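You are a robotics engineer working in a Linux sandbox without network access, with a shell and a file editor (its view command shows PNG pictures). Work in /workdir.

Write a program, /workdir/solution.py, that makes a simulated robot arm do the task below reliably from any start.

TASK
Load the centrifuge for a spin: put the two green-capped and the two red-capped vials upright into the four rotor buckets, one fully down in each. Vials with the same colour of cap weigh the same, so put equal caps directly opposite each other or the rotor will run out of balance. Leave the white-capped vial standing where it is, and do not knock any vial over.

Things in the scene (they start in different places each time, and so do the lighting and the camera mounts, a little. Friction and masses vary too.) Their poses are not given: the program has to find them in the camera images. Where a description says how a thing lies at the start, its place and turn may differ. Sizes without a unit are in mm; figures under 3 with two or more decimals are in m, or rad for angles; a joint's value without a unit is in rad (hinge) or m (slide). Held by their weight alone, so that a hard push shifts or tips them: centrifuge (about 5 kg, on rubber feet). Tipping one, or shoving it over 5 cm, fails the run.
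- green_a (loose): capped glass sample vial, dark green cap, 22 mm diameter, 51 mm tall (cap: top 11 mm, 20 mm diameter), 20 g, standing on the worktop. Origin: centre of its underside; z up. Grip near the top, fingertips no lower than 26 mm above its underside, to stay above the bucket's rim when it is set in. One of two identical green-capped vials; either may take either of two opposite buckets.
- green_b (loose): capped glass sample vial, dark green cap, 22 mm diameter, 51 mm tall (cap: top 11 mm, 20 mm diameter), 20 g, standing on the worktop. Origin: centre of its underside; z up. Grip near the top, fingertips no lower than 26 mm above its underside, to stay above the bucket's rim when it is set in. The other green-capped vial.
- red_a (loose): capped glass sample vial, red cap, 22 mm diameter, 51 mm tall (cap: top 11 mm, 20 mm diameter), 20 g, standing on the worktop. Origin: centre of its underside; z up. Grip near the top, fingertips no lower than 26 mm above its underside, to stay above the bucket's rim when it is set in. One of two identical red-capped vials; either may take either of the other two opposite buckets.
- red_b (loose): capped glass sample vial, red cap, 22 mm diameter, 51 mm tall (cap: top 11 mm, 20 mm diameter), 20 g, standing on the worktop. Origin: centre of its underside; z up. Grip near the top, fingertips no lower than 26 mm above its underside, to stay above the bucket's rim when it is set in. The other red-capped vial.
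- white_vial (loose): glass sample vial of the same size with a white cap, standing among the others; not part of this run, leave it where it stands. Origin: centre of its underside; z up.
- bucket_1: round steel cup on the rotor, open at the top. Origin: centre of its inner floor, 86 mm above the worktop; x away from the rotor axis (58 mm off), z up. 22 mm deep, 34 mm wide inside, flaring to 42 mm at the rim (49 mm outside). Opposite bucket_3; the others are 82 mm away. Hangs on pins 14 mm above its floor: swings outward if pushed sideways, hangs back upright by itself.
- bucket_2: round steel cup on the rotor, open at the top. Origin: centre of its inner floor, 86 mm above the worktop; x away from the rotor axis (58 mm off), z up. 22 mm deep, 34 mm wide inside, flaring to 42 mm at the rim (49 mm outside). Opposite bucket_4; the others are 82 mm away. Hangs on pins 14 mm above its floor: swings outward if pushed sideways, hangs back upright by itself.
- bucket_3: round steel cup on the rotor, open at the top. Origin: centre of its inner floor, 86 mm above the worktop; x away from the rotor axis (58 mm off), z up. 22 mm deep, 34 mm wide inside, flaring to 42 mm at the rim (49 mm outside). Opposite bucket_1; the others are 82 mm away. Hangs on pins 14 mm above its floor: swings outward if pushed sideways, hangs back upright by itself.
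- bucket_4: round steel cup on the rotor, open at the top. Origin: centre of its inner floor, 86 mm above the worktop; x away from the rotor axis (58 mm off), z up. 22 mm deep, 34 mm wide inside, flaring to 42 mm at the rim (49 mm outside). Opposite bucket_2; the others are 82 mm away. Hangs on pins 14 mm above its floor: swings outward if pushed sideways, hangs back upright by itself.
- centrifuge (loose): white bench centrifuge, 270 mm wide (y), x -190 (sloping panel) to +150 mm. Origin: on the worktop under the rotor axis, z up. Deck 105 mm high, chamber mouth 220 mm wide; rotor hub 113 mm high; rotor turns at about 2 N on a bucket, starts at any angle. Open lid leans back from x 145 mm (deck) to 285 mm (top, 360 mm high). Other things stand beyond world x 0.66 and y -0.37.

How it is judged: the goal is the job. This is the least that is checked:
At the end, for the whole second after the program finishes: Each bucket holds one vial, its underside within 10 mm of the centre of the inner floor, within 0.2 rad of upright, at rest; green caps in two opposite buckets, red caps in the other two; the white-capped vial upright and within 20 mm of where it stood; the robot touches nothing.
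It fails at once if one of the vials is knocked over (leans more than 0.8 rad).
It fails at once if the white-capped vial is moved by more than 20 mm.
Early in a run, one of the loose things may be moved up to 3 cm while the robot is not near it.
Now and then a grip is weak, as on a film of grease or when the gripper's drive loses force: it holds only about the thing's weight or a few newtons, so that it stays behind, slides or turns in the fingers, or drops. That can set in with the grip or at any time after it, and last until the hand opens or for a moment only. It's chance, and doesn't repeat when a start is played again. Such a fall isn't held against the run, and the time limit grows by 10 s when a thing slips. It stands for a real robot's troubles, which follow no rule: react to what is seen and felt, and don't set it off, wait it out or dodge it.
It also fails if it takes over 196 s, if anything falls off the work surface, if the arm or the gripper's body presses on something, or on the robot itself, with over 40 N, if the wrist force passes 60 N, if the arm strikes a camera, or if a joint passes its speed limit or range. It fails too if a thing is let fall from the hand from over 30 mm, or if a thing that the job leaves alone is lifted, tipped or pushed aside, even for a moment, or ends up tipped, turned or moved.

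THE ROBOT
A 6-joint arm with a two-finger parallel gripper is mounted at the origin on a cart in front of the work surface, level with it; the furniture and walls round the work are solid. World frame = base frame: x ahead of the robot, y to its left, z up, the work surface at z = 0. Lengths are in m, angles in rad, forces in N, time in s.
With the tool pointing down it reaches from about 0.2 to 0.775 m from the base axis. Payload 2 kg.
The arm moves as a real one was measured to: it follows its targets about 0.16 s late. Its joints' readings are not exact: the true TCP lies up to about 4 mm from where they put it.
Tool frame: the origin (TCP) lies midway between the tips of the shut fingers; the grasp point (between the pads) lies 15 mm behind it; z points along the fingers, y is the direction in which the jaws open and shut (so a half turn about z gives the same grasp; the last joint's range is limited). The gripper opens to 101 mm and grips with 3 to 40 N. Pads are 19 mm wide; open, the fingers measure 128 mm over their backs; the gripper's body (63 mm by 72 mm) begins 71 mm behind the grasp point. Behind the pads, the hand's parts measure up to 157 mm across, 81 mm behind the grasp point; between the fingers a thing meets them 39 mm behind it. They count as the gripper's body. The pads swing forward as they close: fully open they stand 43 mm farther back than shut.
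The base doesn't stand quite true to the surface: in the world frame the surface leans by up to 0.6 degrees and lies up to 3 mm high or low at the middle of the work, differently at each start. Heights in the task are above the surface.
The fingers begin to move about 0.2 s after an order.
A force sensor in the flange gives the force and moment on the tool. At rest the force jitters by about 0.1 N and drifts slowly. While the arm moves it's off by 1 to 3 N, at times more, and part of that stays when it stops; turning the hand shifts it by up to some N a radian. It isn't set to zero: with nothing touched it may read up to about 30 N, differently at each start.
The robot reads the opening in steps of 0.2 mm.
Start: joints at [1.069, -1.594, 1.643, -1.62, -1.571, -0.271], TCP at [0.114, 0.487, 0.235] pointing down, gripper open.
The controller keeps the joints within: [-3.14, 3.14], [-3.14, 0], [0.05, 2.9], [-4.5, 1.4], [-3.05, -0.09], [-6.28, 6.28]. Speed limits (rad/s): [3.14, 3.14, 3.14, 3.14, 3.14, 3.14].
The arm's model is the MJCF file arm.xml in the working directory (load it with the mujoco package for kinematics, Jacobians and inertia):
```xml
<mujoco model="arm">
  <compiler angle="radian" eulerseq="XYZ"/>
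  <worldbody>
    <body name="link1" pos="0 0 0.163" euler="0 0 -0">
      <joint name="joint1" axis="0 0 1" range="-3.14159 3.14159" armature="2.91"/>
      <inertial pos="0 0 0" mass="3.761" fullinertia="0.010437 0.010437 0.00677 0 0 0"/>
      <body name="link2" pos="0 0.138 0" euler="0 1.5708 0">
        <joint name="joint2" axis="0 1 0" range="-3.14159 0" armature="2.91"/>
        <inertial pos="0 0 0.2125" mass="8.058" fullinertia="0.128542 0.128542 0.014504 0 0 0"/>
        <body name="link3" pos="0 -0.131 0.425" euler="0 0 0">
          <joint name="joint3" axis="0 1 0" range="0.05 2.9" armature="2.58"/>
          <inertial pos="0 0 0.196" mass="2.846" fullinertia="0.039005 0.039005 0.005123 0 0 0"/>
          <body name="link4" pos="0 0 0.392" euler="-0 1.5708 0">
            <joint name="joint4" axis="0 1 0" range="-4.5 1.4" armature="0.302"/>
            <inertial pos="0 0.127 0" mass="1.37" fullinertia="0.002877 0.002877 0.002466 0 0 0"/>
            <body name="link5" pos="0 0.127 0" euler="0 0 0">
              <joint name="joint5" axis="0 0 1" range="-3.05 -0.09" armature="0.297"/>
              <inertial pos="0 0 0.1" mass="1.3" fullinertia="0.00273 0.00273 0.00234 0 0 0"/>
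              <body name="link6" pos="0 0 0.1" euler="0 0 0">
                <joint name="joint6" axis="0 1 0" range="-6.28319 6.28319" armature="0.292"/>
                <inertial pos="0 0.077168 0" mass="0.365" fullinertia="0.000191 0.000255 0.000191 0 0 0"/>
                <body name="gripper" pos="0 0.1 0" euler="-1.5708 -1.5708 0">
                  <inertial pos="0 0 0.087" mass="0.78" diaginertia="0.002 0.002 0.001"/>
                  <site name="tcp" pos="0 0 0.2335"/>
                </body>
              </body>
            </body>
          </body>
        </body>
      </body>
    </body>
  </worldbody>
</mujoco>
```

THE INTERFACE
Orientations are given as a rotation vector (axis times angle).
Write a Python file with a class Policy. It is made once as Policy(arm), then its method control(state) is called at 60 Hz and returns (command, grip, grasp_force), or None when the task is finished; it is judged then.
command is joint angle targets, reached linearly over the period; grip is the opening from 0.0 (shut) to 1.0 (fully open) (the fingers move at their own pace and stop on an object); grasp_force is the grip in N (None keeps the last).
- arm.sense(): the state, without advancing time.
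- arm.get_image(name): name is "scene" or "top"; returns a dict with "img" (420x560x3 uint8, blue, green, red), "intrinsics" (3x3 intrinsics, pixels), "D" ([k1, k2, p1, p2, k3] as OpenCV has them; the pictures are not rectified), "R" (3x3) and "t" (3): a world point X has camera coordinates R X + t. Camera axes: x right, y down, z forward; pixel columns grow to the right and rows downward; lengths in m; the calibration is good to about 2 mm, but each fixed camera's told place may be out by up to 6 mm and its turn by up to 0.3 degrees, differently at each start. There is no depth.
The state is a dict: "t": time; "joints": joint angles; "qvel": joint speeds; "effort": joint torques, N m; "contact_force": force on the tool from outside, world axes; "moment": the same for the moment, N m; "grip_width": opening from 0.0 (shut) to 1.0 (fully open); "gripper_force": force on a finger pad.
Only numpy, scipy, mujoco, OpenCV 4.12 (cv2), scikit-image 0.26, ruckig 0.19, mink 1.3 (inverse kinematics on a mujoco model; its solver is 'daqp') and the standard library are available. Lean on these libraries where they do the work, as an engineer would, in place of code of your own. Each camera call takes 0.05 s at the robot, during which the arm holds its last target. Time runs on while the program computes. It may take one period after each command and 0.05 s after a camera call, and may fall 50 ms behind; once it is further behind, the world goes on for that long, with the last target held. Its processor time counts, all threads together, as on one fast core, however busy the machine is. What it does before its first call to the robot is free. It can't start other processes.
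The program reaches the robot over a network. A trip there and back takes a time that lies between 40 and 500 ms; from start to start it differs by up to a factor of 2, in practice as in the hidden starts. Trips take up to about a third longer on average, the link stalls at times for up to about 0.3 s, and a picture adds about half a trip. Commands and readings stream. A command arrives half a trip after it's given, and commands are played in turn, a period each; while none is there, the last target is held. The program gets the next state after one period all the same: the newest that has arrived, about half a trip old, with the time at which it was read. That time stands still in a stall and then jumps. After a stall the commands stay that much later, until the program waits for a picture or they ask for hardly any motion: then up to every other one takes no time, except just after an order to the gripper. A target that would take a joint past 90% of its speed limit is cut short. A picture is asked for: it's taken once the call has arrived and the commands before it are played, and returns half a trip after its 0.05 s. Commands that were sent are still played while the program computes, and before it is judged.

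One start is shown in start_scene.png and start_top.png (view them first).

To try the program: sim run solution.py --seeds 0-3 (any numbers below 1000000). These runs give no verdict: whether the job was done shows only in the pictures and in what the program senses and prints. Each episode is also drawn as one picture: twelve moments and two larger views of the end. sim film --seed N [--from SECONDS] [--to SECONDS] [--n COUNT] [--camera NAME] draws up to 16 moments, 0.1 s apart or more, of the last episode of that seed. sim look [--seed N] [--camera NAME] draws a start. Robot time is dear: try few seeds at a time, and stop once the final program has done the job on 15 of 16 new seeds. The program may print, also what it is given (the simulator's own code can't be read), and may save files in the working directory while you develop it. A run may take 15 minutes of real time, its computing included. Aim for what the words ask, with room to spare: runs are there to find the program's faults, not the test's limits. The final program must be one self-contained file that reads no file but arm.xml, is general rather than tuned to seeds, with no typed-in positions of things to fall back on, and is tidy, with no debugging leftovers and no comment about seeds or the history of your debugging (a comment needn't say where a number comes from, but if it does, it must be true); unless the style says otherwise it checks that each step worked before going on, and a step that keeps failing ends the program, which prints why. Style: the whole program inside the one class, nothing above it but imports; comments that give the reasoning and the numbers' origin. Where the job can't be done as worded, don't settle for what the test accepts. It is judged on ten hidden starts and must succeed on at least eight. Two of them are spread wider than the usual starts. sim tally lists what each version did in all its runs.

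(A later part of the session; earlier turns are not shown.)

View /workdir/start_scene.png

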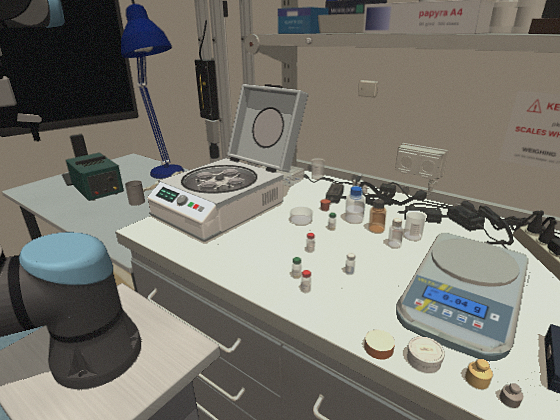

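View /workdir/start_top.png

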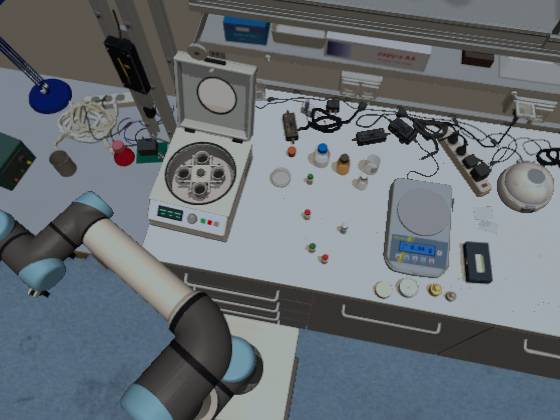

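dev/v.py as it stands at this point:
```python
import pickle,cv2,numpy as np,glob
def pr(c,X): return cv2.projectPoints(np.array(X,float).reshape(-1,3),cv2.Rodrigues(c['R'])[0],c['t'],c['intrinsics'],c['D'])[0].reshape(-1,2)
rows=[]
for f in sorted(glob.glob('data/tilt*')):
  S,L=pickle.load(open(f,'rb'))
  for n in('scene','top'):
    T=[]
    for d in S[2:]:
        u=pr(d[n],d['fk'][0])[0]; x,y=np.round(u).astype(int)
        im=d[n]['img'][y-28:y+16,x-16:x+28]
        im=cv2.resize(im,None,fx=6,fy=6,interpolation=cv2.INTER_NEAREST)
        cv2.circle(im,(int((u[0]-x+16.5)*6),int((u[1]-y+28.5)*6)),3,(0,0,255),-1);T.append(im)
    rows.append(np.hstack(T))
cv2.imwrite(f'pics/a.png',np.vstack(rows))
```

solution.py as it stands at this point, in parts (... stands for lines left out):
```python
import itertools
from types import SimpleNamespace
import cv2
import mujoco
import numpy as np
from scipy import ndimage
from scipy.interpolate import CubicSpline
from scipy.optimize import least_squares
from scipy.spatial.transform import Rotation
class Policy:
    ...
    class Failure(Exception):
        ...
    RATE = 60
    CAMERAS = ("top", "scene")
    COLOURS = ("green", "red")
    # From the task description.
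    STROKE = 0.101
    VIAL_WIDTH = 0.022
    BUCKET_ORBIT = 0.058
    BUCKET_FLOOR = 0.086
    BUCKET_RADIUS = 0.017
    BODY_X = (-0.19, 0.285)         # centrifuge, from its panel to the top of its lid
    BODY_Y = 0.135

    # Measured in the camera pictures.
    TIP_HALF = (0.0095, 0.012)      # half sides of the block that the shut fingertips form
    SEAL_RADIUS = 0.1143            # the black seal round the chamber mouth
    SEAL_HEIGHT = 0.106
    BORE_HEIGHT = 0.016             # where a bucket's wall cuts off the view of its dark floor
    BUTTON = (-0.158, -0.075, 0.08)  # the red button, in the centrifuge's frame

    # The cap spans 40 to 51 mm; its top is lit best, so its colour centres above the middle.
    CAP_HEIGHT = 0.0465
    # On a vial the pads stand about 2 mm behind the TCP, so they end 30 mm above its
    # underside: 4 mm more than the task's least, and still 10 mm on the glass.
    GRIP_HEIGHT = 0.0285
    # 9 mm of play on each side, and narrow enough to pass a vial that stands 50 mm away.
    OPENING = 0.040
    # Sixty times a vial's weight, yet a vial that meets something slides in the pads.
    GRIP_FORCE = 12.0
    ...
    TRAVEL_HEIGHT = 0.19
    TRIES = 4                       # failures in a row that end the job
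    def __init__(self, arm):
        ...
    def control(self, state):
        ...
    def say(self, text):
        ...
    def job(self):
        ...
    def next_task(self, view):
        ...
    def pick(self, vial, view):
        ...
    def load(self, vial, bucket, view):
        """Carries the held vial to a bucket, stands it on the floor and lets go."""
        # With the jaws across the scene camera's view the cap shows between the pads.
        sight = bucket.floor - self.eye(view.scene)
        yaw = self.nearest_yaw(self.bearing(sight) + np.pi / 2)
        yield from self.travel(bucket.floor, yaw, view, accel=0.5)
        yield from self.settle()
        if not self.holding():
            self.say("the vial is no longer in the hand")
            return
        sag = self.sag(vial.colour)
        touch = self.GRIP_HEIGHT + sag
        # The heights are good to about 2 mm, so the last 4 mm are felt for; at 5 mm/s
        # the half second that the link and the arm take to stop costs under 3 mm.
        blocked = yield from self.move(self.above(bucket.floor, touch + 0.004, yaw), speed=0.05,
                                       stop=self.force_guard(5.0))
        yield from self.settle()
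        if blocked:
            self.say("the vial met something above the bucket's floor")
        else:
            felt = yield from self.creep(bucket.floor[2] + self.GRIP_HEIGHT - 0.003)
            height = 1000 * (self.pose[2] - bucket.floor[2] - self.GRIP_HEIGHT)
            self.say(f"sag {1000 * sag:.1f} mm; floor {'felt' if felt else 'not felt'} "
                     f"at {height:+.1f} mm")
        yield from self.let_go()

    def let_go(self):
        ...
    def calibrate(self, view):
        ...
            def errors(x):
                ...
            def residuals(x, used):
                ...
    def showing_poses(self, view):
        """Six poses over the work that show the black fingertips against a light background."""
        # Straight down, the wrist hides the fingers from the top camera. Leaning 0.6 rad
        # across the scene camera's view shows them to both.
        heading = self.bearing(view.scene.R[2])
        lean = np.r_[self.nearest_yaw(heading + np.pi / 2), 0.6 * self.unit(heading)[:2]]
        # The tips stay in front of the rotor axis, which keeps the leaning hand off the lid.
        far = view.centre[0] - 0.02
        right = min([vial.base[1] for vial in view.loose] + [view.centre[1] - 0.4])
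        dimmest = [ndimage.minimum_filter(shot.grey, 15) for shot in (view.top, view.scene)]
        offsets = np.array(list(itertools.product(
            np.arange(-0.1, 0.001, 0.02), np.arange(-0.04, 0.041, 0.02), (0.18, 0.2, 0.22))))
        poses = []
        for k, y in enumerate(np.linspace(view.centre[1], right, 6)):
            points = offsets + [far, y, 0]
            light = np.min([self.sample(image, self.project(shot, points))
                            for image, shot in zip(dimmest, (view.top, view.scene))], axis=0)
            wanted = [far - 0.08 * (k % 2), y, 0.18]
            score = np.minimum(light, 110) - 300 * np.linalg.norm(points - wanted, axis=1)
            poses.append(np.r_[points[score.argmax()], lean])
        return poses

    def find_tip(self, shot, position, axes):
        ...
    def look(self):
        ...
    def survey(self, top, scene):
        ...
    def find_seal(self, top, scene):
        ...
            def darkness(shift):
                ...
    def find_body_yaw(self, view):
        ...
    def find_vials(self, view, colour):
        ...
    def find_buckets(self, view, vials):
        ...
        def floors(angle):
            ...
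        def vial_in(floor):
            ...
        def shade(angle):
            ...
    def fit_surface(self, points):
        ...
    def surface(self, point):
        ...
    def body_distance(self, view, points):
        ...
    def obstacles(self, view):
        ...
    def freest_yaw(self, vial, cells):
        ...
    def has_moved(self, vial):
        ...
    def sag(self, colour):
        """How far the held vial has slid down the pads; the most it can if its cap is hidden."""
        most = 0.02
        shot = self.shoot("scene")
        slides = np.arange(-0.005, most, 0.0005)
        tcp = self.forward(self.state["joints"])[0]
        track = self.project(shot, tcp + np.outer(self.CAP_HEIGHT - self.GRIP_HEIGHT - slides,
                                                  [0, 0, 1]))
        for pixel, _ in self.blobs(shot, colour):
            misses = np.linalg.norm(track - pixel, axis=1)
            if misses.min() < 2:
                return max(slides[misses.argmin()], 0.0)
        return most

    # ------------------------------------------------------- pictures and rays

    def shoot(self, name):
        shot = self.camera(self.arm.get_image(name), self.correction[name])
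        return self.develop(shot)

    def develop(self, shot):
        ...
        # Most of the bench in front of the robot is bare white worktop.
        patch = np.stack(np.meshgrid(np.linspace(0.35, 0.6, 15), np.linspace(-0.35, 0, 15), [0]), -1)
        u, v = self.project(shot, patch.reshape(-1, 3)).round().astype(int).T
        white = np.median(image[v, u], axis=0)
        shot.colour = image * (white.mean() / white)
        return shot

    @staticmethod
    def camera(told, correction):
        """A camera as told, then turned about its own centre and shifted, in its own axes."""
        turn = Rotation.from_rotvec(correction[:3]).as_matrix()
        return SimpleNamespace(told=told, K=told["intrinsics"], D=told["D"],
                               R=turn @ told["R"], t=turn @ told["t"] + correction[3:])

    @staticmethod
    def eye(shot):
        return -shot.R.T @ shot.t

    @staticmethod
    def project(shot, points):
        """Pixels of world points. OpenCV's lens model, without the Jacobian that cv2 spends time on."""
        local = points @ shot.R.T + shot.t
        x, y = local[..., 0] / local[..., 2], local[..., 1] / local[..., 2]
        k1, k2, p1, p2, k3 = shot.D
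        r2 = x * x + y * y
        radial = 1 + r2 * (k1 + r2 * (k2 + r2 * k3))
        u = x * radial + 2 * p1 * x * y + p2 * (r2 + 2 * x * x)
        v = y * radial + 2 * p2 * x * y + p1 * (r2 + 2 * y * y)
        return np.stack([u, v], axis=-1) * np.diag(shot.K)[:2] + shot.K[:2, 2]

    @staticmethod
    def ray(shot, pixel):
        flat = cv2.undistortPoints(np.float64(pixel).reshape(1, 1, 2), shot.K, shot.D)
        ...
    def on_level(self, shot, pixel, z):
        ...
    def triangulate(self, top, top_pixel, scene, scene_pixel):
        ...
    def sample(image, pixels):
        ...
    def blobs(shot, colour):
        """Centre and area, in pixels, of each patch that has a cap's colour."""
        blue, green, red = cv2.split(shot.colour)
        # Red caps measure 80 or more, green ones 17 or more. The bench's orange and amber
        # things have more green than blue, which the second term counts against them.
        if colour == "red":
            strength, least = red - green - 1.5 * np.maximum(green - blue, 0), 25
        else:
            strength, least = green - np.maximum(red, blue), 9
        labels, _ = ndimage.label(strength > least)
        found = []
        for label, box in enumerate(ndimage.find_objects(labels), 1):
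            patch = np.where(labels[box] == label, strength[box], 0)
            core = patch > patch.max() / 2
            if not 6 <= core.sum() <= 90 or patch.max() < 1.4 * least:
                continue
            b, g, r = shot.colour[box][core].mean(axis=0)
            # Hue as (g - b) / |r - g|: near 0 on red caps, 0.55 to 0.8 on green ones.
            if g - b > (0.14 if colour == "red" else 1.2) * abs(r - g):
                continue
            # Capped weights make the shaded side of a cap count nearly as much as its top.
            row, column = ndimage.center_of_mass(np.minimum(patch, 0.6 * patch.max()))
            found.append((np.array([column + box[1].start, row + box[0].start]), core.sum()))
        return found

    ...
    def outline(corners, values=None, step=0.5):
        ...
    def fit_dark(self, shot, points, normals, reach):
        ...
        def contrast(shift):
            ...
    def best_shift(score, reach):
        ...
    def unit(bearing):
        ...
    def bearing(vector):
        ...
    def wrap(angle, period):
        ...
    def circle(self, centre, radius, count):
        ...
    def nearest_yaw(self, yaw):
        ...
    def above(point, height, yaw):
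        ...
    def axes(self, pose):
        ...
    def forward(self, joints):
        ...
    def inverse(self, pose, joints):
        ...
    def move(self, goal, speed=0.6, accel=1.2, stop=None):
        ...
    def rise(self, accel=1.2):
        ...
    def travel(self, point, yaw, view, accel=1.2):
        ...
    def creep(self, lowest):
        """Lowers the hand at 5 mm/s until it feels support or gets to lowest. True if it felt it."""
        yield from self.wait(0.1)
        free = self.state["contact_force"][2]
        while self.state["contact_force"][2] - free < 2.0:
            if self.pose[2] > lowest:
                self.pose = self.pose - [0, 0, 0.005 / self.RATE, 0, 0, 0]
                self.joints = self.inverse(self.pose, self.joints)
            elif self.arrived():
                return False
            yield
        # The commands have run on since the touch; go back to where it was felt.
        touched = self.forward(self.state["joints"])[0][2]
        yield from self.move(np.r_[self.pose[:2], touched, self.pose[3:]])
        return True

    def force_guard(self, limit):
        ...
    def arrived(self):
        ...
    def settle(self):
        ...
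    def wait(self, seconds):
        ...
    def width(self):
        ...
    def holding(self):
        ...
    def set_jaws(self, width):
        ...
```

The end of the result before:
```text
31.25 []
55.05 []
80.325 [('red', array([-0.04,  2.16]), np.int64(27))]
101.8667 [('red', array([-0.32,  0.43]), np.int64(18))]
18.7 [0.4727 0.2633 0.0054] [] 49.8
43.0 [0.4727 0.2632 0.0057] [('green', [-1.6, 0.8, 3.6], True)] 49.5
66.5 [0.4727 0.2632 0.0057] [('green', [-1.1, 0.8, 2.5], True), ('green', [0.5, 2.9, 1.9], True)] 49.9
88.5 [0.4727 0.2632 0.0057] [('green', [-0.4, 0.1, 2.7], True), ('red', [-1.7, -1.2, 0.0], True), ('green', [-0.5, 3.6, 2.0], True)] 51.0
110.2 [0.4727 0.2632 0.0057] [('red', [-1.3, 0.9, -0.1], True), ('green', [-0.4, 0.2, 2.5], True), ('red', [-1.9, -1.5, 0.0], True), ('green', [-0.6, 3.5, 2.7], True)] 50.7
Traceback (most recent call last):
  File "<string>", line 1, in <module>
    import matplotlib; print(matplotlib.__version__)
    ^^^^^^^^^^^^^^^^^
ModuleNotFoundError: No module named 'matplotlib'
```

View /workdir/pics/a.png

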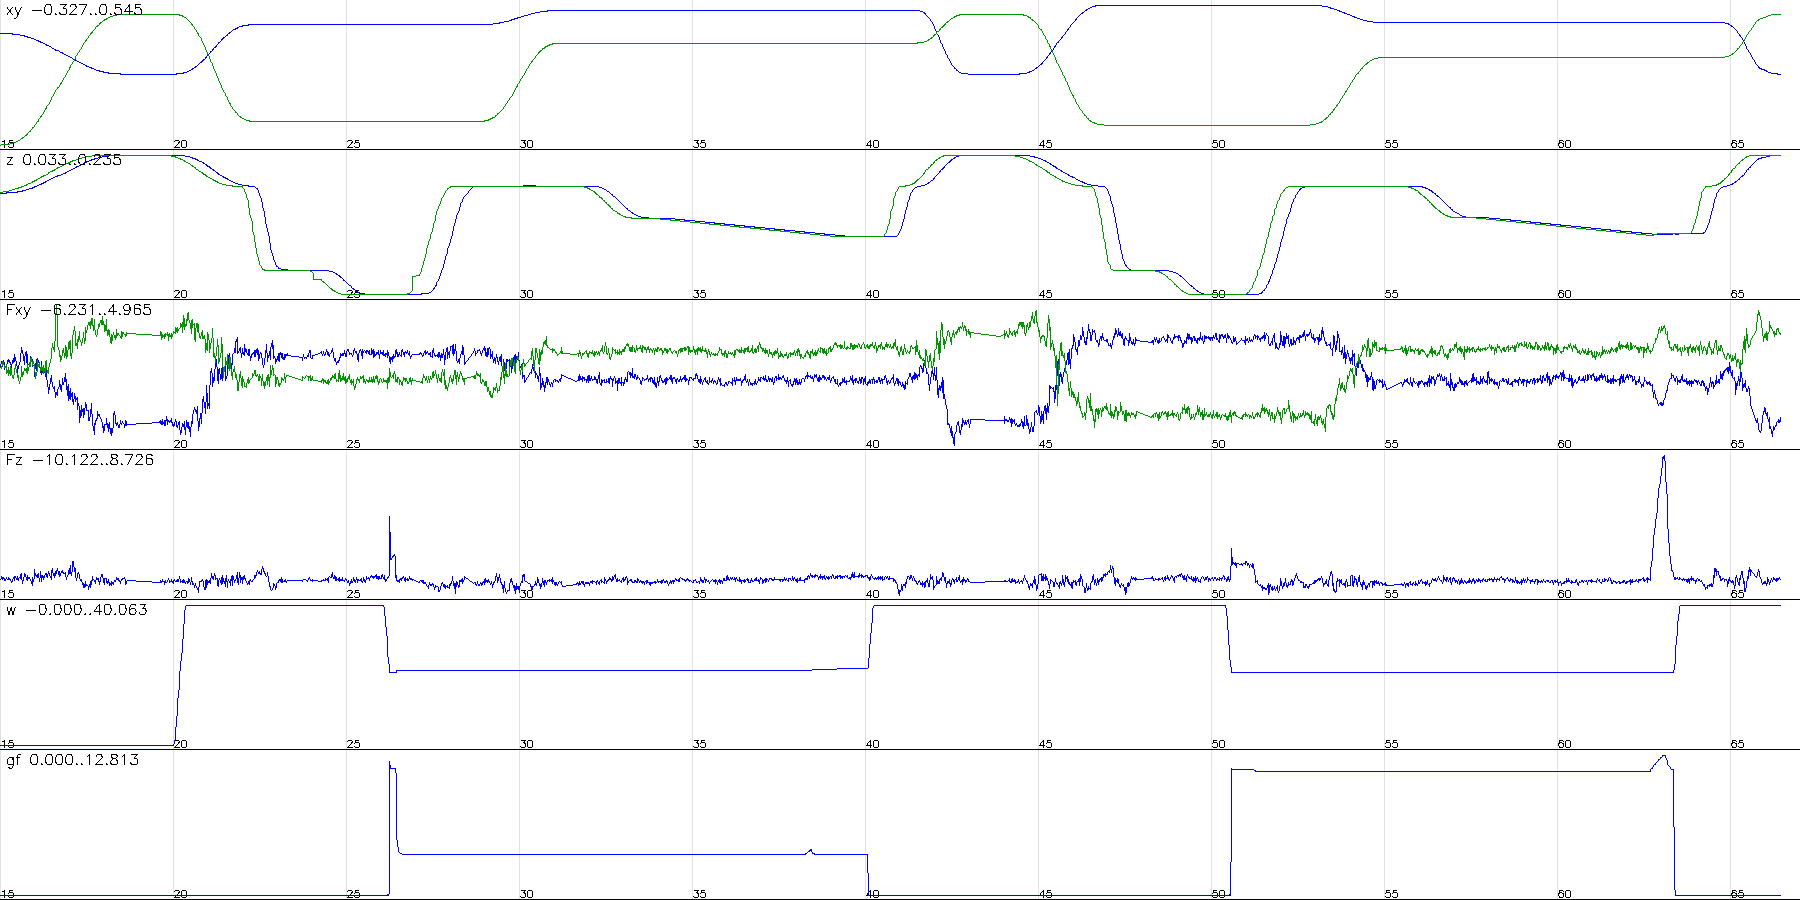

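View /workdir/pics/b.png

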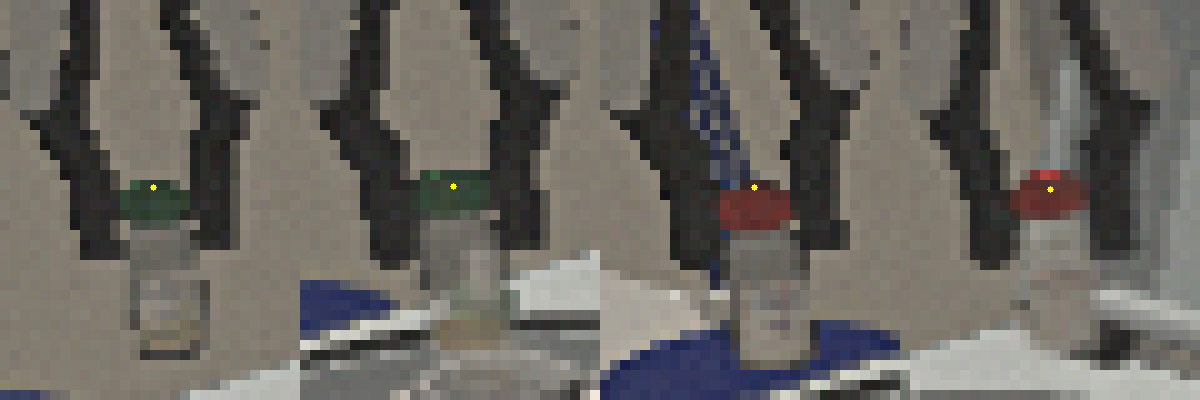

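```bash
cd /workdir; python dev/ana.py data/r12238_5864.pkl 72 110 >/dev/null; python - <<'E'
import pickle,numpy as np
S,L,said=pickle.load(open('data/r12238_5864.pkl','rb'))
last=None
for st,pose,g in L:
    k=(round(st['grip_width']*101,1),round(st['gripper_force'],0))
    if k!=last and k[1]>0: print(round(st['t'],2),k,pose[2].round(4),round(st['gripper_force'],2))
    last=k
E
```

View /workdir/pics/a.png

```text
26.26 (20.6, 12.0) 0.0338 12.24
26.43 (20.6, 11.0) 0.0338 11.4
26.47 (21.3, 5.0) 0.0338 5.48
26.48 (21.5, 5.0) 0.0338 4.75
26.52 (21.5, 4.0) 0.0338 4.01
38.47 (21.7, 4.0) 0.1206 3.82
39.18 (21.9, 4.0) 0.117 3.73
50.57 (21.3, 6.0) 0.0328 6.03
50.58 (20.8, 12.0) 0.0328 11.62
50.61 (20.8, 11.0) 0.0328 11.49
50.62 (20.8, 12.0) 0.0328 11.5
51.2 (20.8, 11.0) 0.0482 11.5
62.71 (20.8, 12.0) 0.1188 11.55
62.98 (20.8, 13.0) 0.1209 12.55
63.14 (20.8, 12.0) 0.1209 12.45
63.32 (20.8, 11.0) 0.1209 11.49
63.38 (22.1, 1.0) 0.1209 0.98
75.17 (20.8, 12.0) 0.0321 11.86
75.18 (20.8, 11.0) 0.0321 11.17
77.12 (21.5, 5.0) 0.19 5.19
77.13 (21.7, 3.0) 0.19 3.34
77.16 (21.9, 1.0) 0.19 1.41
77.19 (20.6, 9.0) 0.19 9.16
77.2 (20.0, 17.0) 0.19 16.88
77.21 (20.0, 16.0) 0.19 16.26
85.06 (20.0, 17.0) 0.1217 16.51
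85.25 (20.0, 18.0) 0.1239 17.52
85.35 (20.0, 17.0) 0.1239 17.5
85.53 (20.0, 16.0) 0.1239 16.26
85.62 (20.0, 15.0) 0.1239 15.44
85.73 (20.6, 9.0) 0.1239 8.8
85.74 (21.5, 3.0) 0.1239 3.11
96.38 (21.3, 7.0) 0.0323 7.33
96.39 (21.1, 11.0) 0.0323 10.79
106.7 (21.1, 12.0) 0.1201 11.51
106.93 (21.1, 11.0) 0.1201 11.49
```

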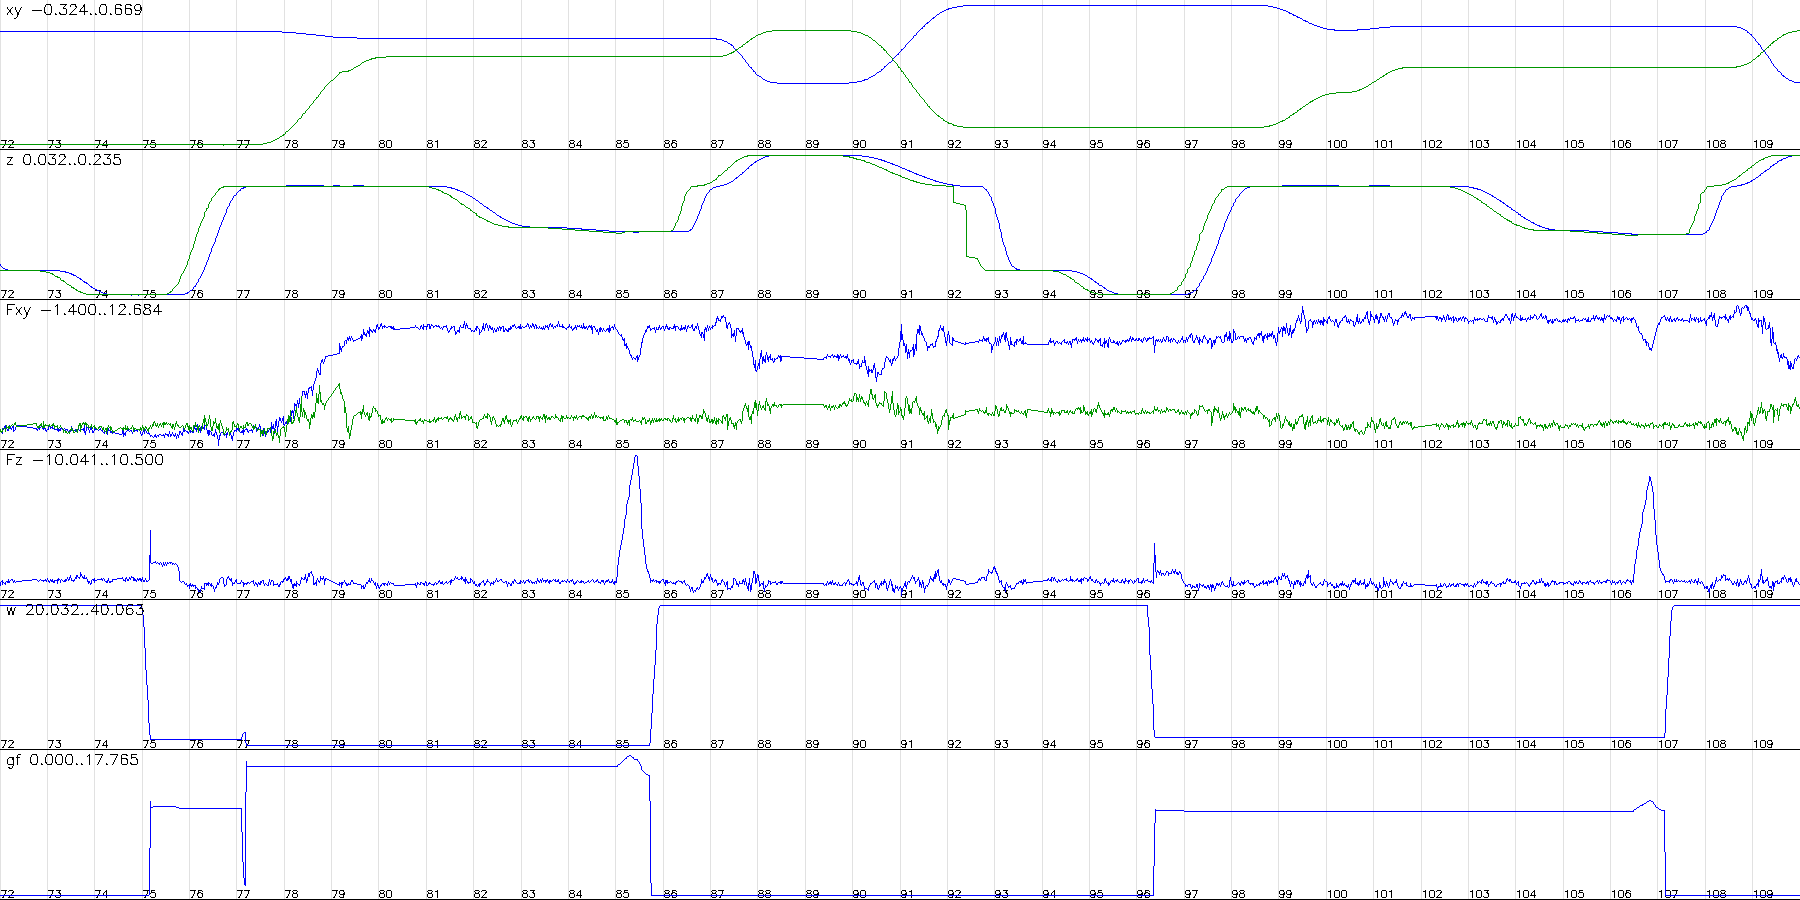

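```bash
cd /workdir; python - <<'E'
s=open('solution.py').read()
def rep(a,b):
    global s
    assert s.count(a)==1,a
    s=s.replace(a,b)
rep('''        # The tips stay in front of the rotor axis, which keeps the leaning hand off the lid.
        far = view.centre[0] - 0.02
''','''        wrist = -self.WRIST_LENGTH * self.axes(np.r_[0, 0, 0, lean])[:, 2]
''')
rep('''            points = offsets + [far, y, 0]
''','''            # The tips stay in front of the rotor axis, which keeps the leaning hand off the
            # lid, and the wrist stays within 0.73 m of the base axis, which the arm can reach.
            far = min(view.centre[0] - 0.02, np.sqrt(0.73 ** 2 - (y + wrist[1]) ** 2) - wrist[0])
            points = offsets + [far, y, 0]
''')
rep('''    BODY_Y = 0.135
''','''    BODY_Y = 0.135
    WRIST_LENGTH = 0.3335           # from the fifth joint's axis to the TCP
''')
a=s.index("        track = self.project(shot, tcp"); b=s.index("    # ------------------------------------------------------- pictures")
s=s[:a]+'''        # The shaded cap is too dim to be a blob, so its colour is summed over a patch of
        # about its size at each height where it may be.
        patch = np.array(list(itertools.product((-0.004, 0, 0.004), (-0.004, 0, 0.004),
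                                                (-0.005, -0.002, 0.002, 0.005))))
        track = tcp + np.outer(self.CAP_MIDDLE - self.GRIP_HEIGHT - slides, [0, 0, 1])
        tint = self.sample(self.tint(shot, colour), self.project(shot, track[:, None] + patch))
        tint = tint.mean(axis=1)
        return max(slides[tint.argmax()], 0.0) if tint.max() > 4 else most

'''+s[b:]
a=s.index("    @staticmethod\n    def blobs"); b=s.index("        labels, _ = ndimage.label")
s=s[:a]+'''    @staticmethod
    def tint(shot, colour):
        """How strongly each pixel has a cap's colour."""
        blue, green, red = cv2.split(shot.colour)
        if colour == "green":
            return green - np.maximum(red, blue)
        # The bench's orange and amber things have more green than blue, which counts against them.
        return red - green - 1.5 * np.maximum(green - blue, 0)

    def blobs(self, shot, colour):
        """Centre and area, in pixels, of each patch that has a cap's colour."""
        # In the open, red caps measure 80 or more and green ones 17 or more.
        strength, least = self.tint(shot, colour), 25 if colour == "red" else 8
'''+s[b:]
rep('''    CAP_HEIGHT = 0.0465
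''','''    CAP_MIDDLE = 0.0455
    CAP_HEIGHT = 0.0465
''')
rep('''so the last 4 mm are felt for; at 5 mm/s
        # the half second that the link and the arm take to stop costs under 3 mm.''','''so the last 3 mm are felt for; at 3 mm/s
        # the half second that the link and the arm take to stop costs 1.5 mm.''')
rep("touch + 0.004, yaw), speed=0.05","touch + 0.003, yaw), speed=0.07")
rep("at 5 mm/s until","at 3 mm/s until"); rep("0.005 / self.RATE","0.003 / self.RATE"); rep("- free < 2.0","- free < 1.5")
open('solution.py','w').write(s)
E
cat > dev/ev.py <<'E'
import pickle,numpy as np,sys
sys.path.insert(0,'.')
from solution import Policy
p=Policy(None)
for f in sys.argv[1:]:
  S,L,said=pickle.load(open(f,'rb')); print(f)
  last=None;on=False;o=[]
  for st,pose,g in L:
    w=st['grip_width']*101;gf=st['gripper_force']
    if not on and g==0 and gf>1 and w>10: on=True;t0=st['t'];o=[];last=(-9,-9)
    if on and (g>0 or st is L[-1][0]): on=False; print('  %.1f:'%t0,' '.join(o[:22]),'open %.1f'%(st['t']-t0))
    if on and (abs(w-last[0])>(.5 if w>19 else 8) or abs(gf-last[1])>2.5): last=(w,gf); o.append('[%.2f z%.0f w%.1f f%.1f]'%(st['t']-t0,p.forward(st['joints'])[0][2]*1e3,w,gf))
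E
cat solution.py dev/tail.py > dev/logged.py; time sim run dev/logged.py --seeds 1-4; python dev/ev.py $(ls -t data/r*|head -4)
```

```text
seed 1: ran (101.22 s, 0.45 s of it while the program computed)
  peaks (forces smoothed over 0.04 s; joint_speed as a share of its limit): {'wrist_N': 8.33, 'joint_speed': 0.61}
  printed:
      13.5 s  top camera: 6 of 6 sightings fit to 0.09 px
      13.5 s  scene camera: 6 of 6 sightings fit to 0.10 px
      17.9 s  0 seated; next the red vial at [ 0.425 -0.062  0.002]
      33.8 s  sag 2.5 mm; floor felt at +1.7 mm
      37.5 s  1 seated; next the green vial at [ 0.456 -0.275  0.003]
      53.9 s  sag 1.0 mm; floor felt at +1.7 mm
      57.4 s  2 seated; next the green vial at [ 0.556 -0.168  0.002]
      74.0 s  sag 2.5 mm; floor felt at +0.8 mm
      78.0 s  3 seated; next the red vial at [ 0.679 -0.228  0.001]
      95.2 s  sag 1.5 mm; floor felt at -0.0 mm
      98.9 s  done: four vials seated, equal caps opposite
    saved /workdir/data/r6435_5211.pkl
seed 2: ran (104.25 s, 0.47 s of it while the program computed)
  peaks (forces smoothed over 0.04 s; joint_speed as a share of its limit): {'wrist_N': 10.05, 'joint_speed': 0.62}
  printed:
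      14.4 s  top camera: 6 of 6 sightings fit to 0.17 px
      14.4 s  scene camera: 6 of 6 sightings fit to 0.12 px
      19.2 s  0 seated; next the red vial at [ 0.397 -0.229  0.001]
      35.9 s  sag 2.0 mm; floor felt at +3.3 mm
      39.6 s  1 seated; next the green vial at [ 0.495 -0.163  0.001]
      56.3 s  sag 2.5 mm; floor felt at +2.9 mm
      60.0 s  2 seated; next the red vial at [ 0.588 -0.236  0.002]
      76.5 s  sag 0.5 mm; floor felt at +1.6 mm
      80.2 s  3 seated; next the green vial at [ 0.623 -0.063  0.002]
      98.2 s  sag 1.5 mm; floor felt at +1.1 mm
     101.7 s  done: four vials seated, equal caps opposite
    saved /workdir/data/r7517_5237.pkl
seed 3: ran (114.9 s, 0.55 s of it while the program computed)
  peaks (forces smoothed over 0.04 s; joint_speed as a share of its limit): {'wrist_N': 14.26, 'joint_speed': 0.6}
  printed:
      17.8 s  top camera: 5 of 6 sightings fit to 0.08 px
      17.8 s  scene camera: 6 of 6 sightings fit to 0.10 px
      23.1 s  0 seated; next the green vial at [ 0.404 -0.07  -0.001]
      40.6 s  sag 3.0 mm; floor felt at +4.2 mm
      44.6 s  1 seated; next the red vial at [ 0.473 -0.283 -0.   ]
      63.8 s  sag 3.0 mm; floor felt at +2.2 mm
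      67.7 s  2 seated; next the green vial at [ 0.596 -0.209  0.001]
      86.4 s  sag 1.0 mm; floor felt at +0.3 mm
      90.5 s  3 seated; next the red vial at [ 0.512 -0.088 -0.   ]
     107.8 s  sag 8.0 mm; floor felt at +8.7 mm
     111.9 s  done: four vials seated, equal caps opposite
    saved /workdir/data/r22901_5502.pkl
seed 4: ran (103.4 s, 0.52 s of it while the program computed)
  peaks (forces smoothed over 0.04 s; joint_speed as a share of its limit): {'wrist_N': 13.33, 'joint_speed': 0.62}
  printed:
      14.9 s  top camera: 6 of 6 sightings fit to 0.09 px
      14.9 s  scene camera: 6 of 6 sightings fit to 0.09 px
      19.2 s  0 seated; next the red vial at [ 0.387 -0.127  0.006]
      36.1 s  sag 3.0 mm; floor felt at +3.0 mm
      39.9 s  1 seated; next the green vial at [ 0.464 -0.05   0.006]
      56.3 s  sag 3.5 mm; floor felt at +3.3 mm
      60.1 s  2 seated; next the green vial at [ 0.469 -0.129  0.006]
      76.9 s  sag 2.5 mm; floor felt at +2.6 mm
      80.6 s  3 seated; next the red vial at [ 0.609 -0.049  0.004]
      97.0 s  sag 0.5 mm; floor felt at +0.6 mm
     100.8 s  done: four vials seated, equal caps opposite
    saved /workdir/data/r9735_5071.pkl
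seed 1 drawn, picture: /workdir/pics/film_10_1.png
seed 2 drawn, picture: /workdir/pics/film_10_2.png
seed 3 drawn, picture: /workdir/pics/film_10_3.png
seed 4 drawn, picture: /workdir/pics/film_10_4.png
4 run
data/r22901_5502.pkl
  31.5: [0.00 z28 w20.6 f12.0] open 9.1
  53.6: [0.00 z28 w20.6 f12.4] open 10.2
  76.4: [0.00 z29 w21.3 f6.0] [0.02 z29 w20.8 f11.3] open 10.0
  99.0: [0.00 z28 w21.3 f5.2] [0.02 z29 w20.6 f11.9] [3.43 z190 w21.3 f5.1] [3.47 z190 w21.9 f1.4] [3.52 z190 w18.6 f15.9] open 8.8
data/r9735_5071.pkl
  27.1: [0.00 z35 w21.3 f5.5] [0.02 z35 w20.6 f11.9] open 9.0
  47.5: [0.00 z35 w20.6 f12.4] open 8.8
  67.9: [0.00 z35 w20.6 f12.4] open 8.9
  88.5: [0.00 z33 w21.1 f11.6] open 8.5
data/r7517_5237.pkl
  27.2: [0.00 z29 w21.3 f5.5] [0.02 z29 w20.6 f11.7] open 8.7
  47.5: [0.00 z30 w21.3 f5.7] [0.02 z30 w20.6 f11.5] open 8.8
  68.0: [0.00 z30 w20.8 f12.1] open 8.4
  88.5: [0.00 z31 w21.3 f7.2] [0.02 z31 w21.1 f11.3] open 9.7
data/r6435_5211.pkl
  24.9: [0.00 z31 w20.6 f11.6] open 8.9
  45.2: [0.00 z32 w21.3 f6.3] [0.02 z32 w20.8 f11.4] open 8.7
  64.8: [0.00 z30 w21.3 f5.4] [0.03 z31 w20.8 f11.5] open 9.2
  85.9: [0.00 z30 w21.1 f11.4] open 9.2

real	7m27.290s
user	0m0.053s
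sys	0m0.013s
```

```bash
cd /workdir; cat > dev/droptail.py <<'E'

_Q=Policy
class Policy(_Q):
    n=0
    def load(s,vial,bucket,view):
        s.n+=1
        if s.n>1: yield from s.move(s.pose+np.r_[0.0,0.06,0,0.5,0,0])
        s.grip=.4; yield from s.wait(1.5)
        if s.n==3:
            yield from s.look(); raise s.Failure('end of test')
E
cat solution.py dev/tail.py dev/droptail.py > dev/drop.py; time sim run dev/drop.py --seeds 5-5
```

View /workdir/pics/film_10_1.png

```text
seed 5: ran (76.64 s, 0.45 s of it while the program computed)
  peaks (forces smoothed over 0.04 s; joint_speed as a share of its limit): {'wrist_N': 3.56, 'joint_speed': 0.62}
  printed:
      17.8 s  top camera: 5 of 6 sightings fit to 0.09 px
      17.8 s  scene camera: 6 of 6 sightings fit to 0.15 px
      23.3 s  0 seated; next the green vial at [ 0.569 -0.229 -0.   ]
      39.2 s  0 seated; next the red vial at [ 0.491 -0.282 -0.   ]
      58.5 s  0 seated; next the red vial at [ 0.546 -0.095  0.001]
      73.7 s  giving up: end of test
    saved /workdir/data/r10583_3489.pkl
seed 5 drawn, picture: /workdir/pics/film_11_5.png
1 run

real	4m58.322s
user	0m0.054s
sys	0m0.011s
```

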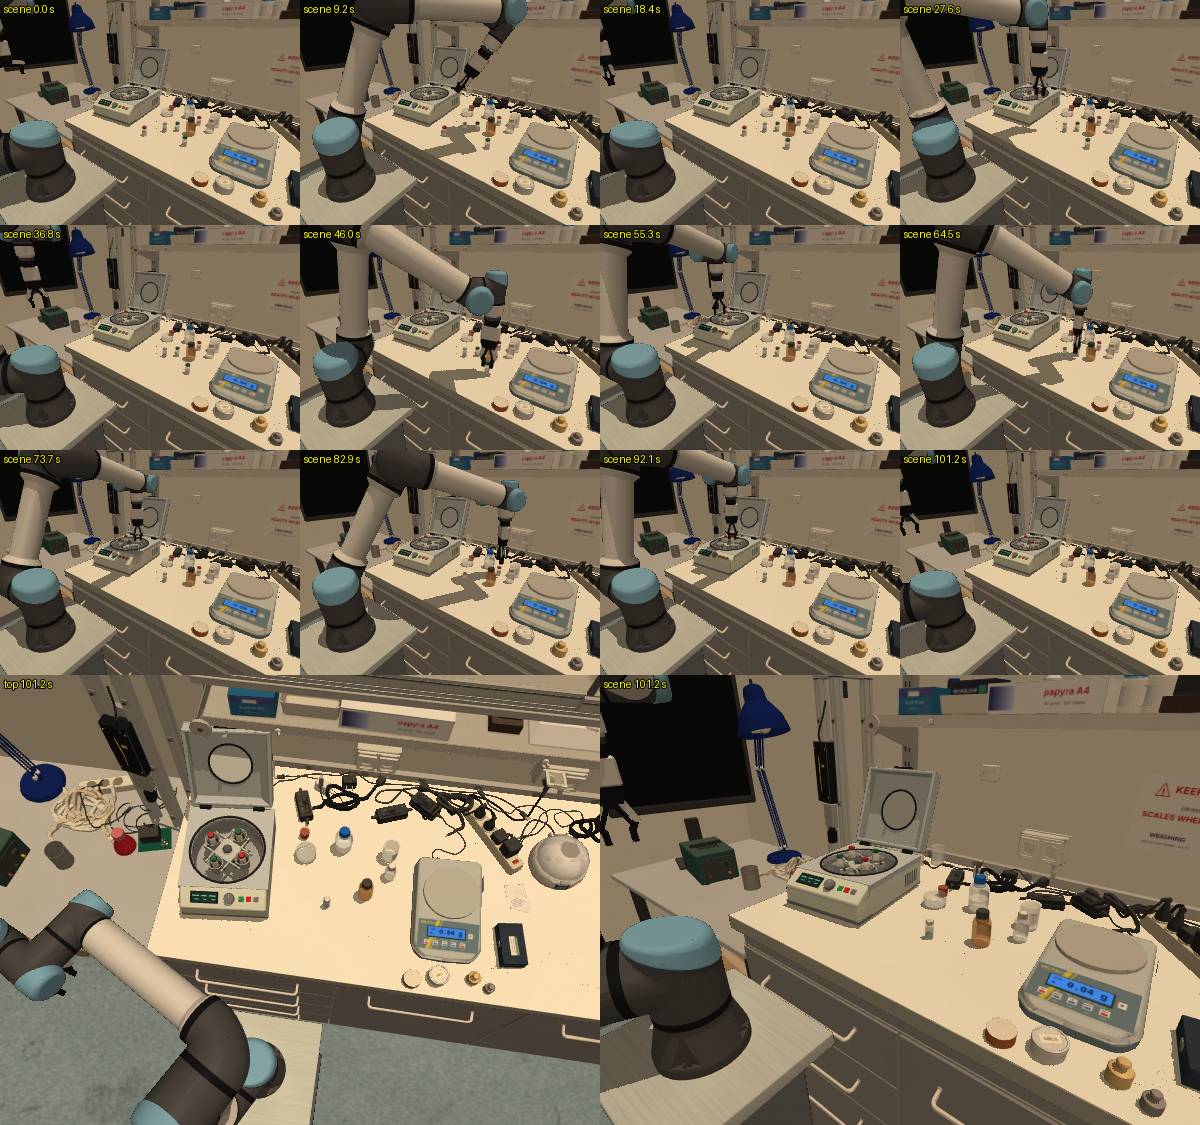

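```bash
cd /workdir; cat > dev/v.py <<'E'
import pickle,cv2,numpy as np,sys
S,L,said=pickle.load(open(sys.argv[1],'rb'))
P=[(a,b) for a,b in zip(S,S[1:]) if a[0]=='top' and a[2].any()][-4:]
z=lambda im:cv2.resize(im,None,fx=4,fy=4,interpolation=cv2.INTER_NEAREST)
cv2.imwrite('pics/a.png',np.vstack([np.hstack([z(a[1]['img'][165:295,265:385]) for a,b in P]),np.hstack([z(b[1]['img'][200:330,280:400]) for a,b in P])]))
E
python dev/v.py data/r10583_3489.pkl
```

View /workdir/pics/a.png

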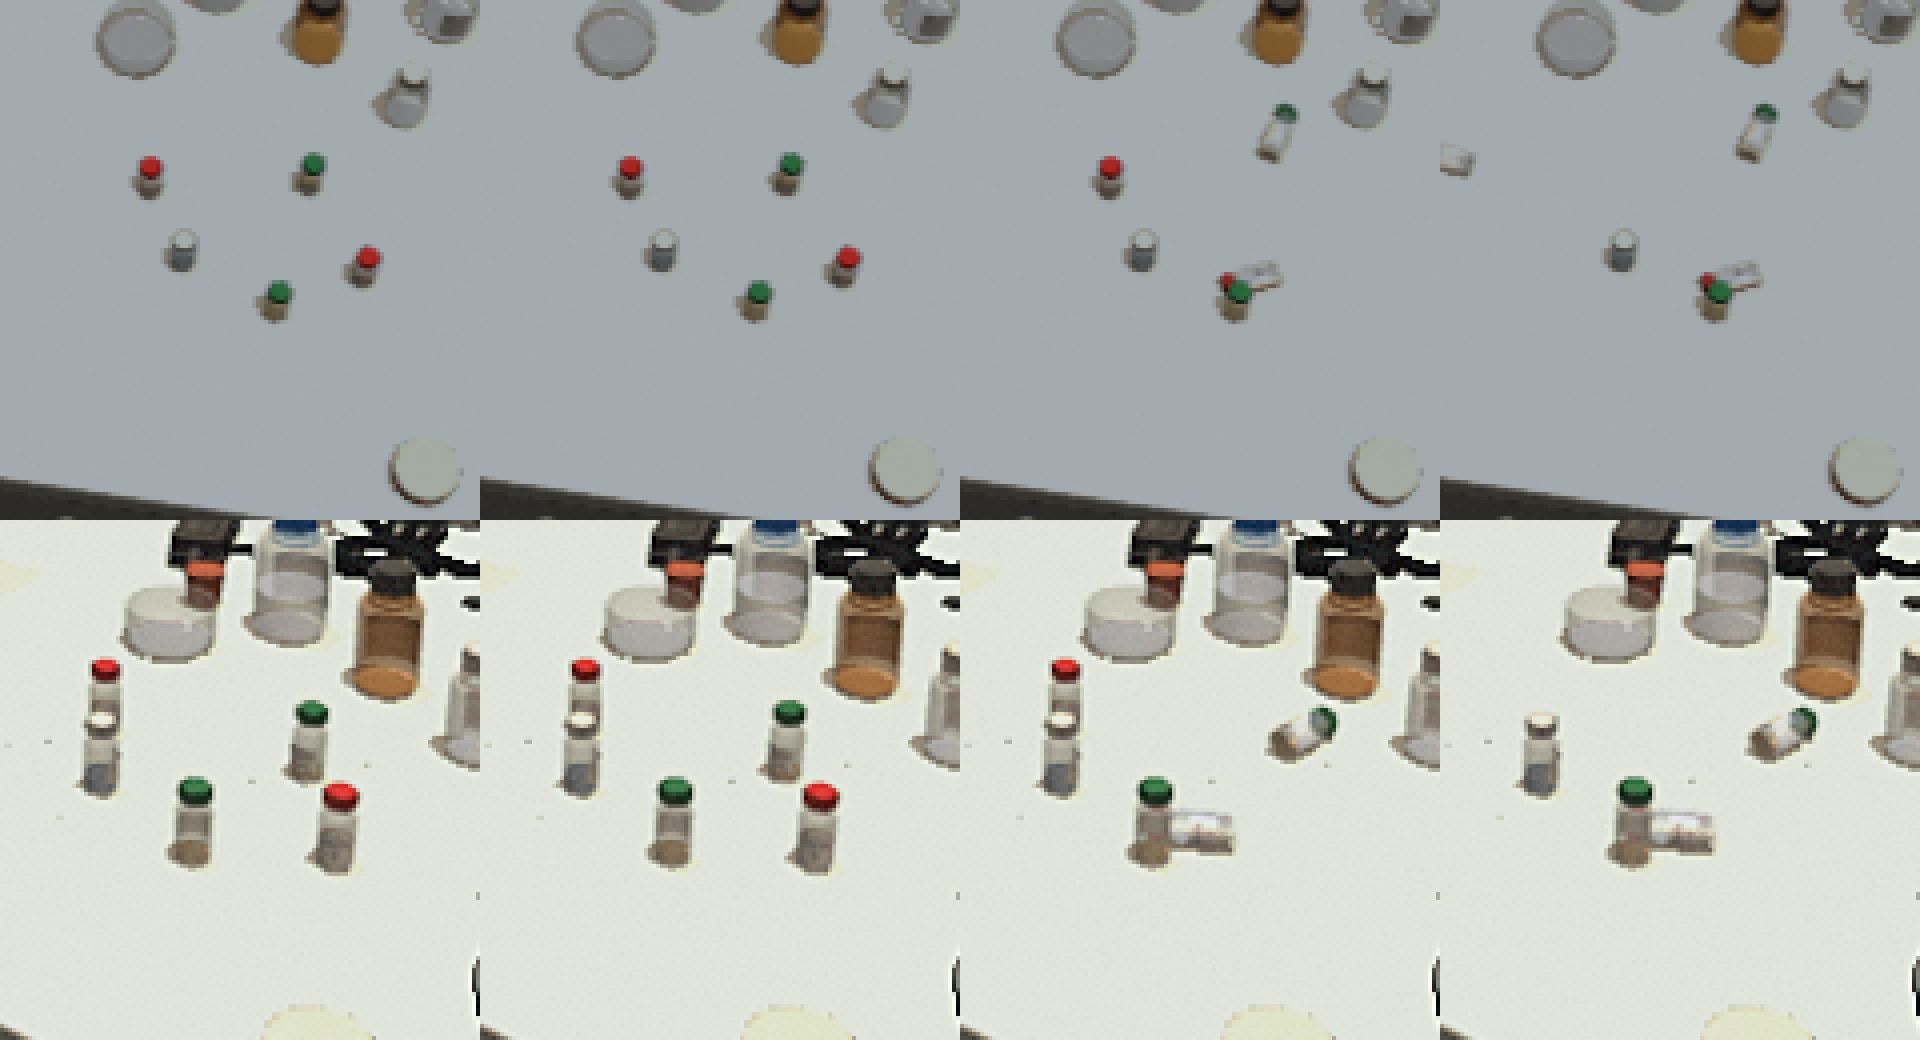

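```bash
cd /workdir; python dev/ev.py data/r10583_3489.pkl; sim film --seed 5 --from 45 --to 54 --n 16 --camera scene
```

```text
data/r10583_3489.pkl
  32.3: [0.00 z28 w21.3 f7.2] [0.02 z28 w21.1 f11.1] [0.22 z28 w21.7 f3.7] [0.25 z28 w22.1 f1.1] [1.26 z34 w21.3 f0.2] [1.28 z34 w20.4 f1.0] [1.44 z49 w19.6 f0.0] [1.51 z56 w9.2 f0.0] [1.56 z63 w0.8 f0.0] open 2.0
  49.6: [0.00 z28 w21.3 f6.4] [0.02 z28 w20.8 f11.3] open 2.4
  67.0: [0.00 z29 w20.8 f11.8] open 2.4
picture: /workdir/pics/part_0_5.png
```

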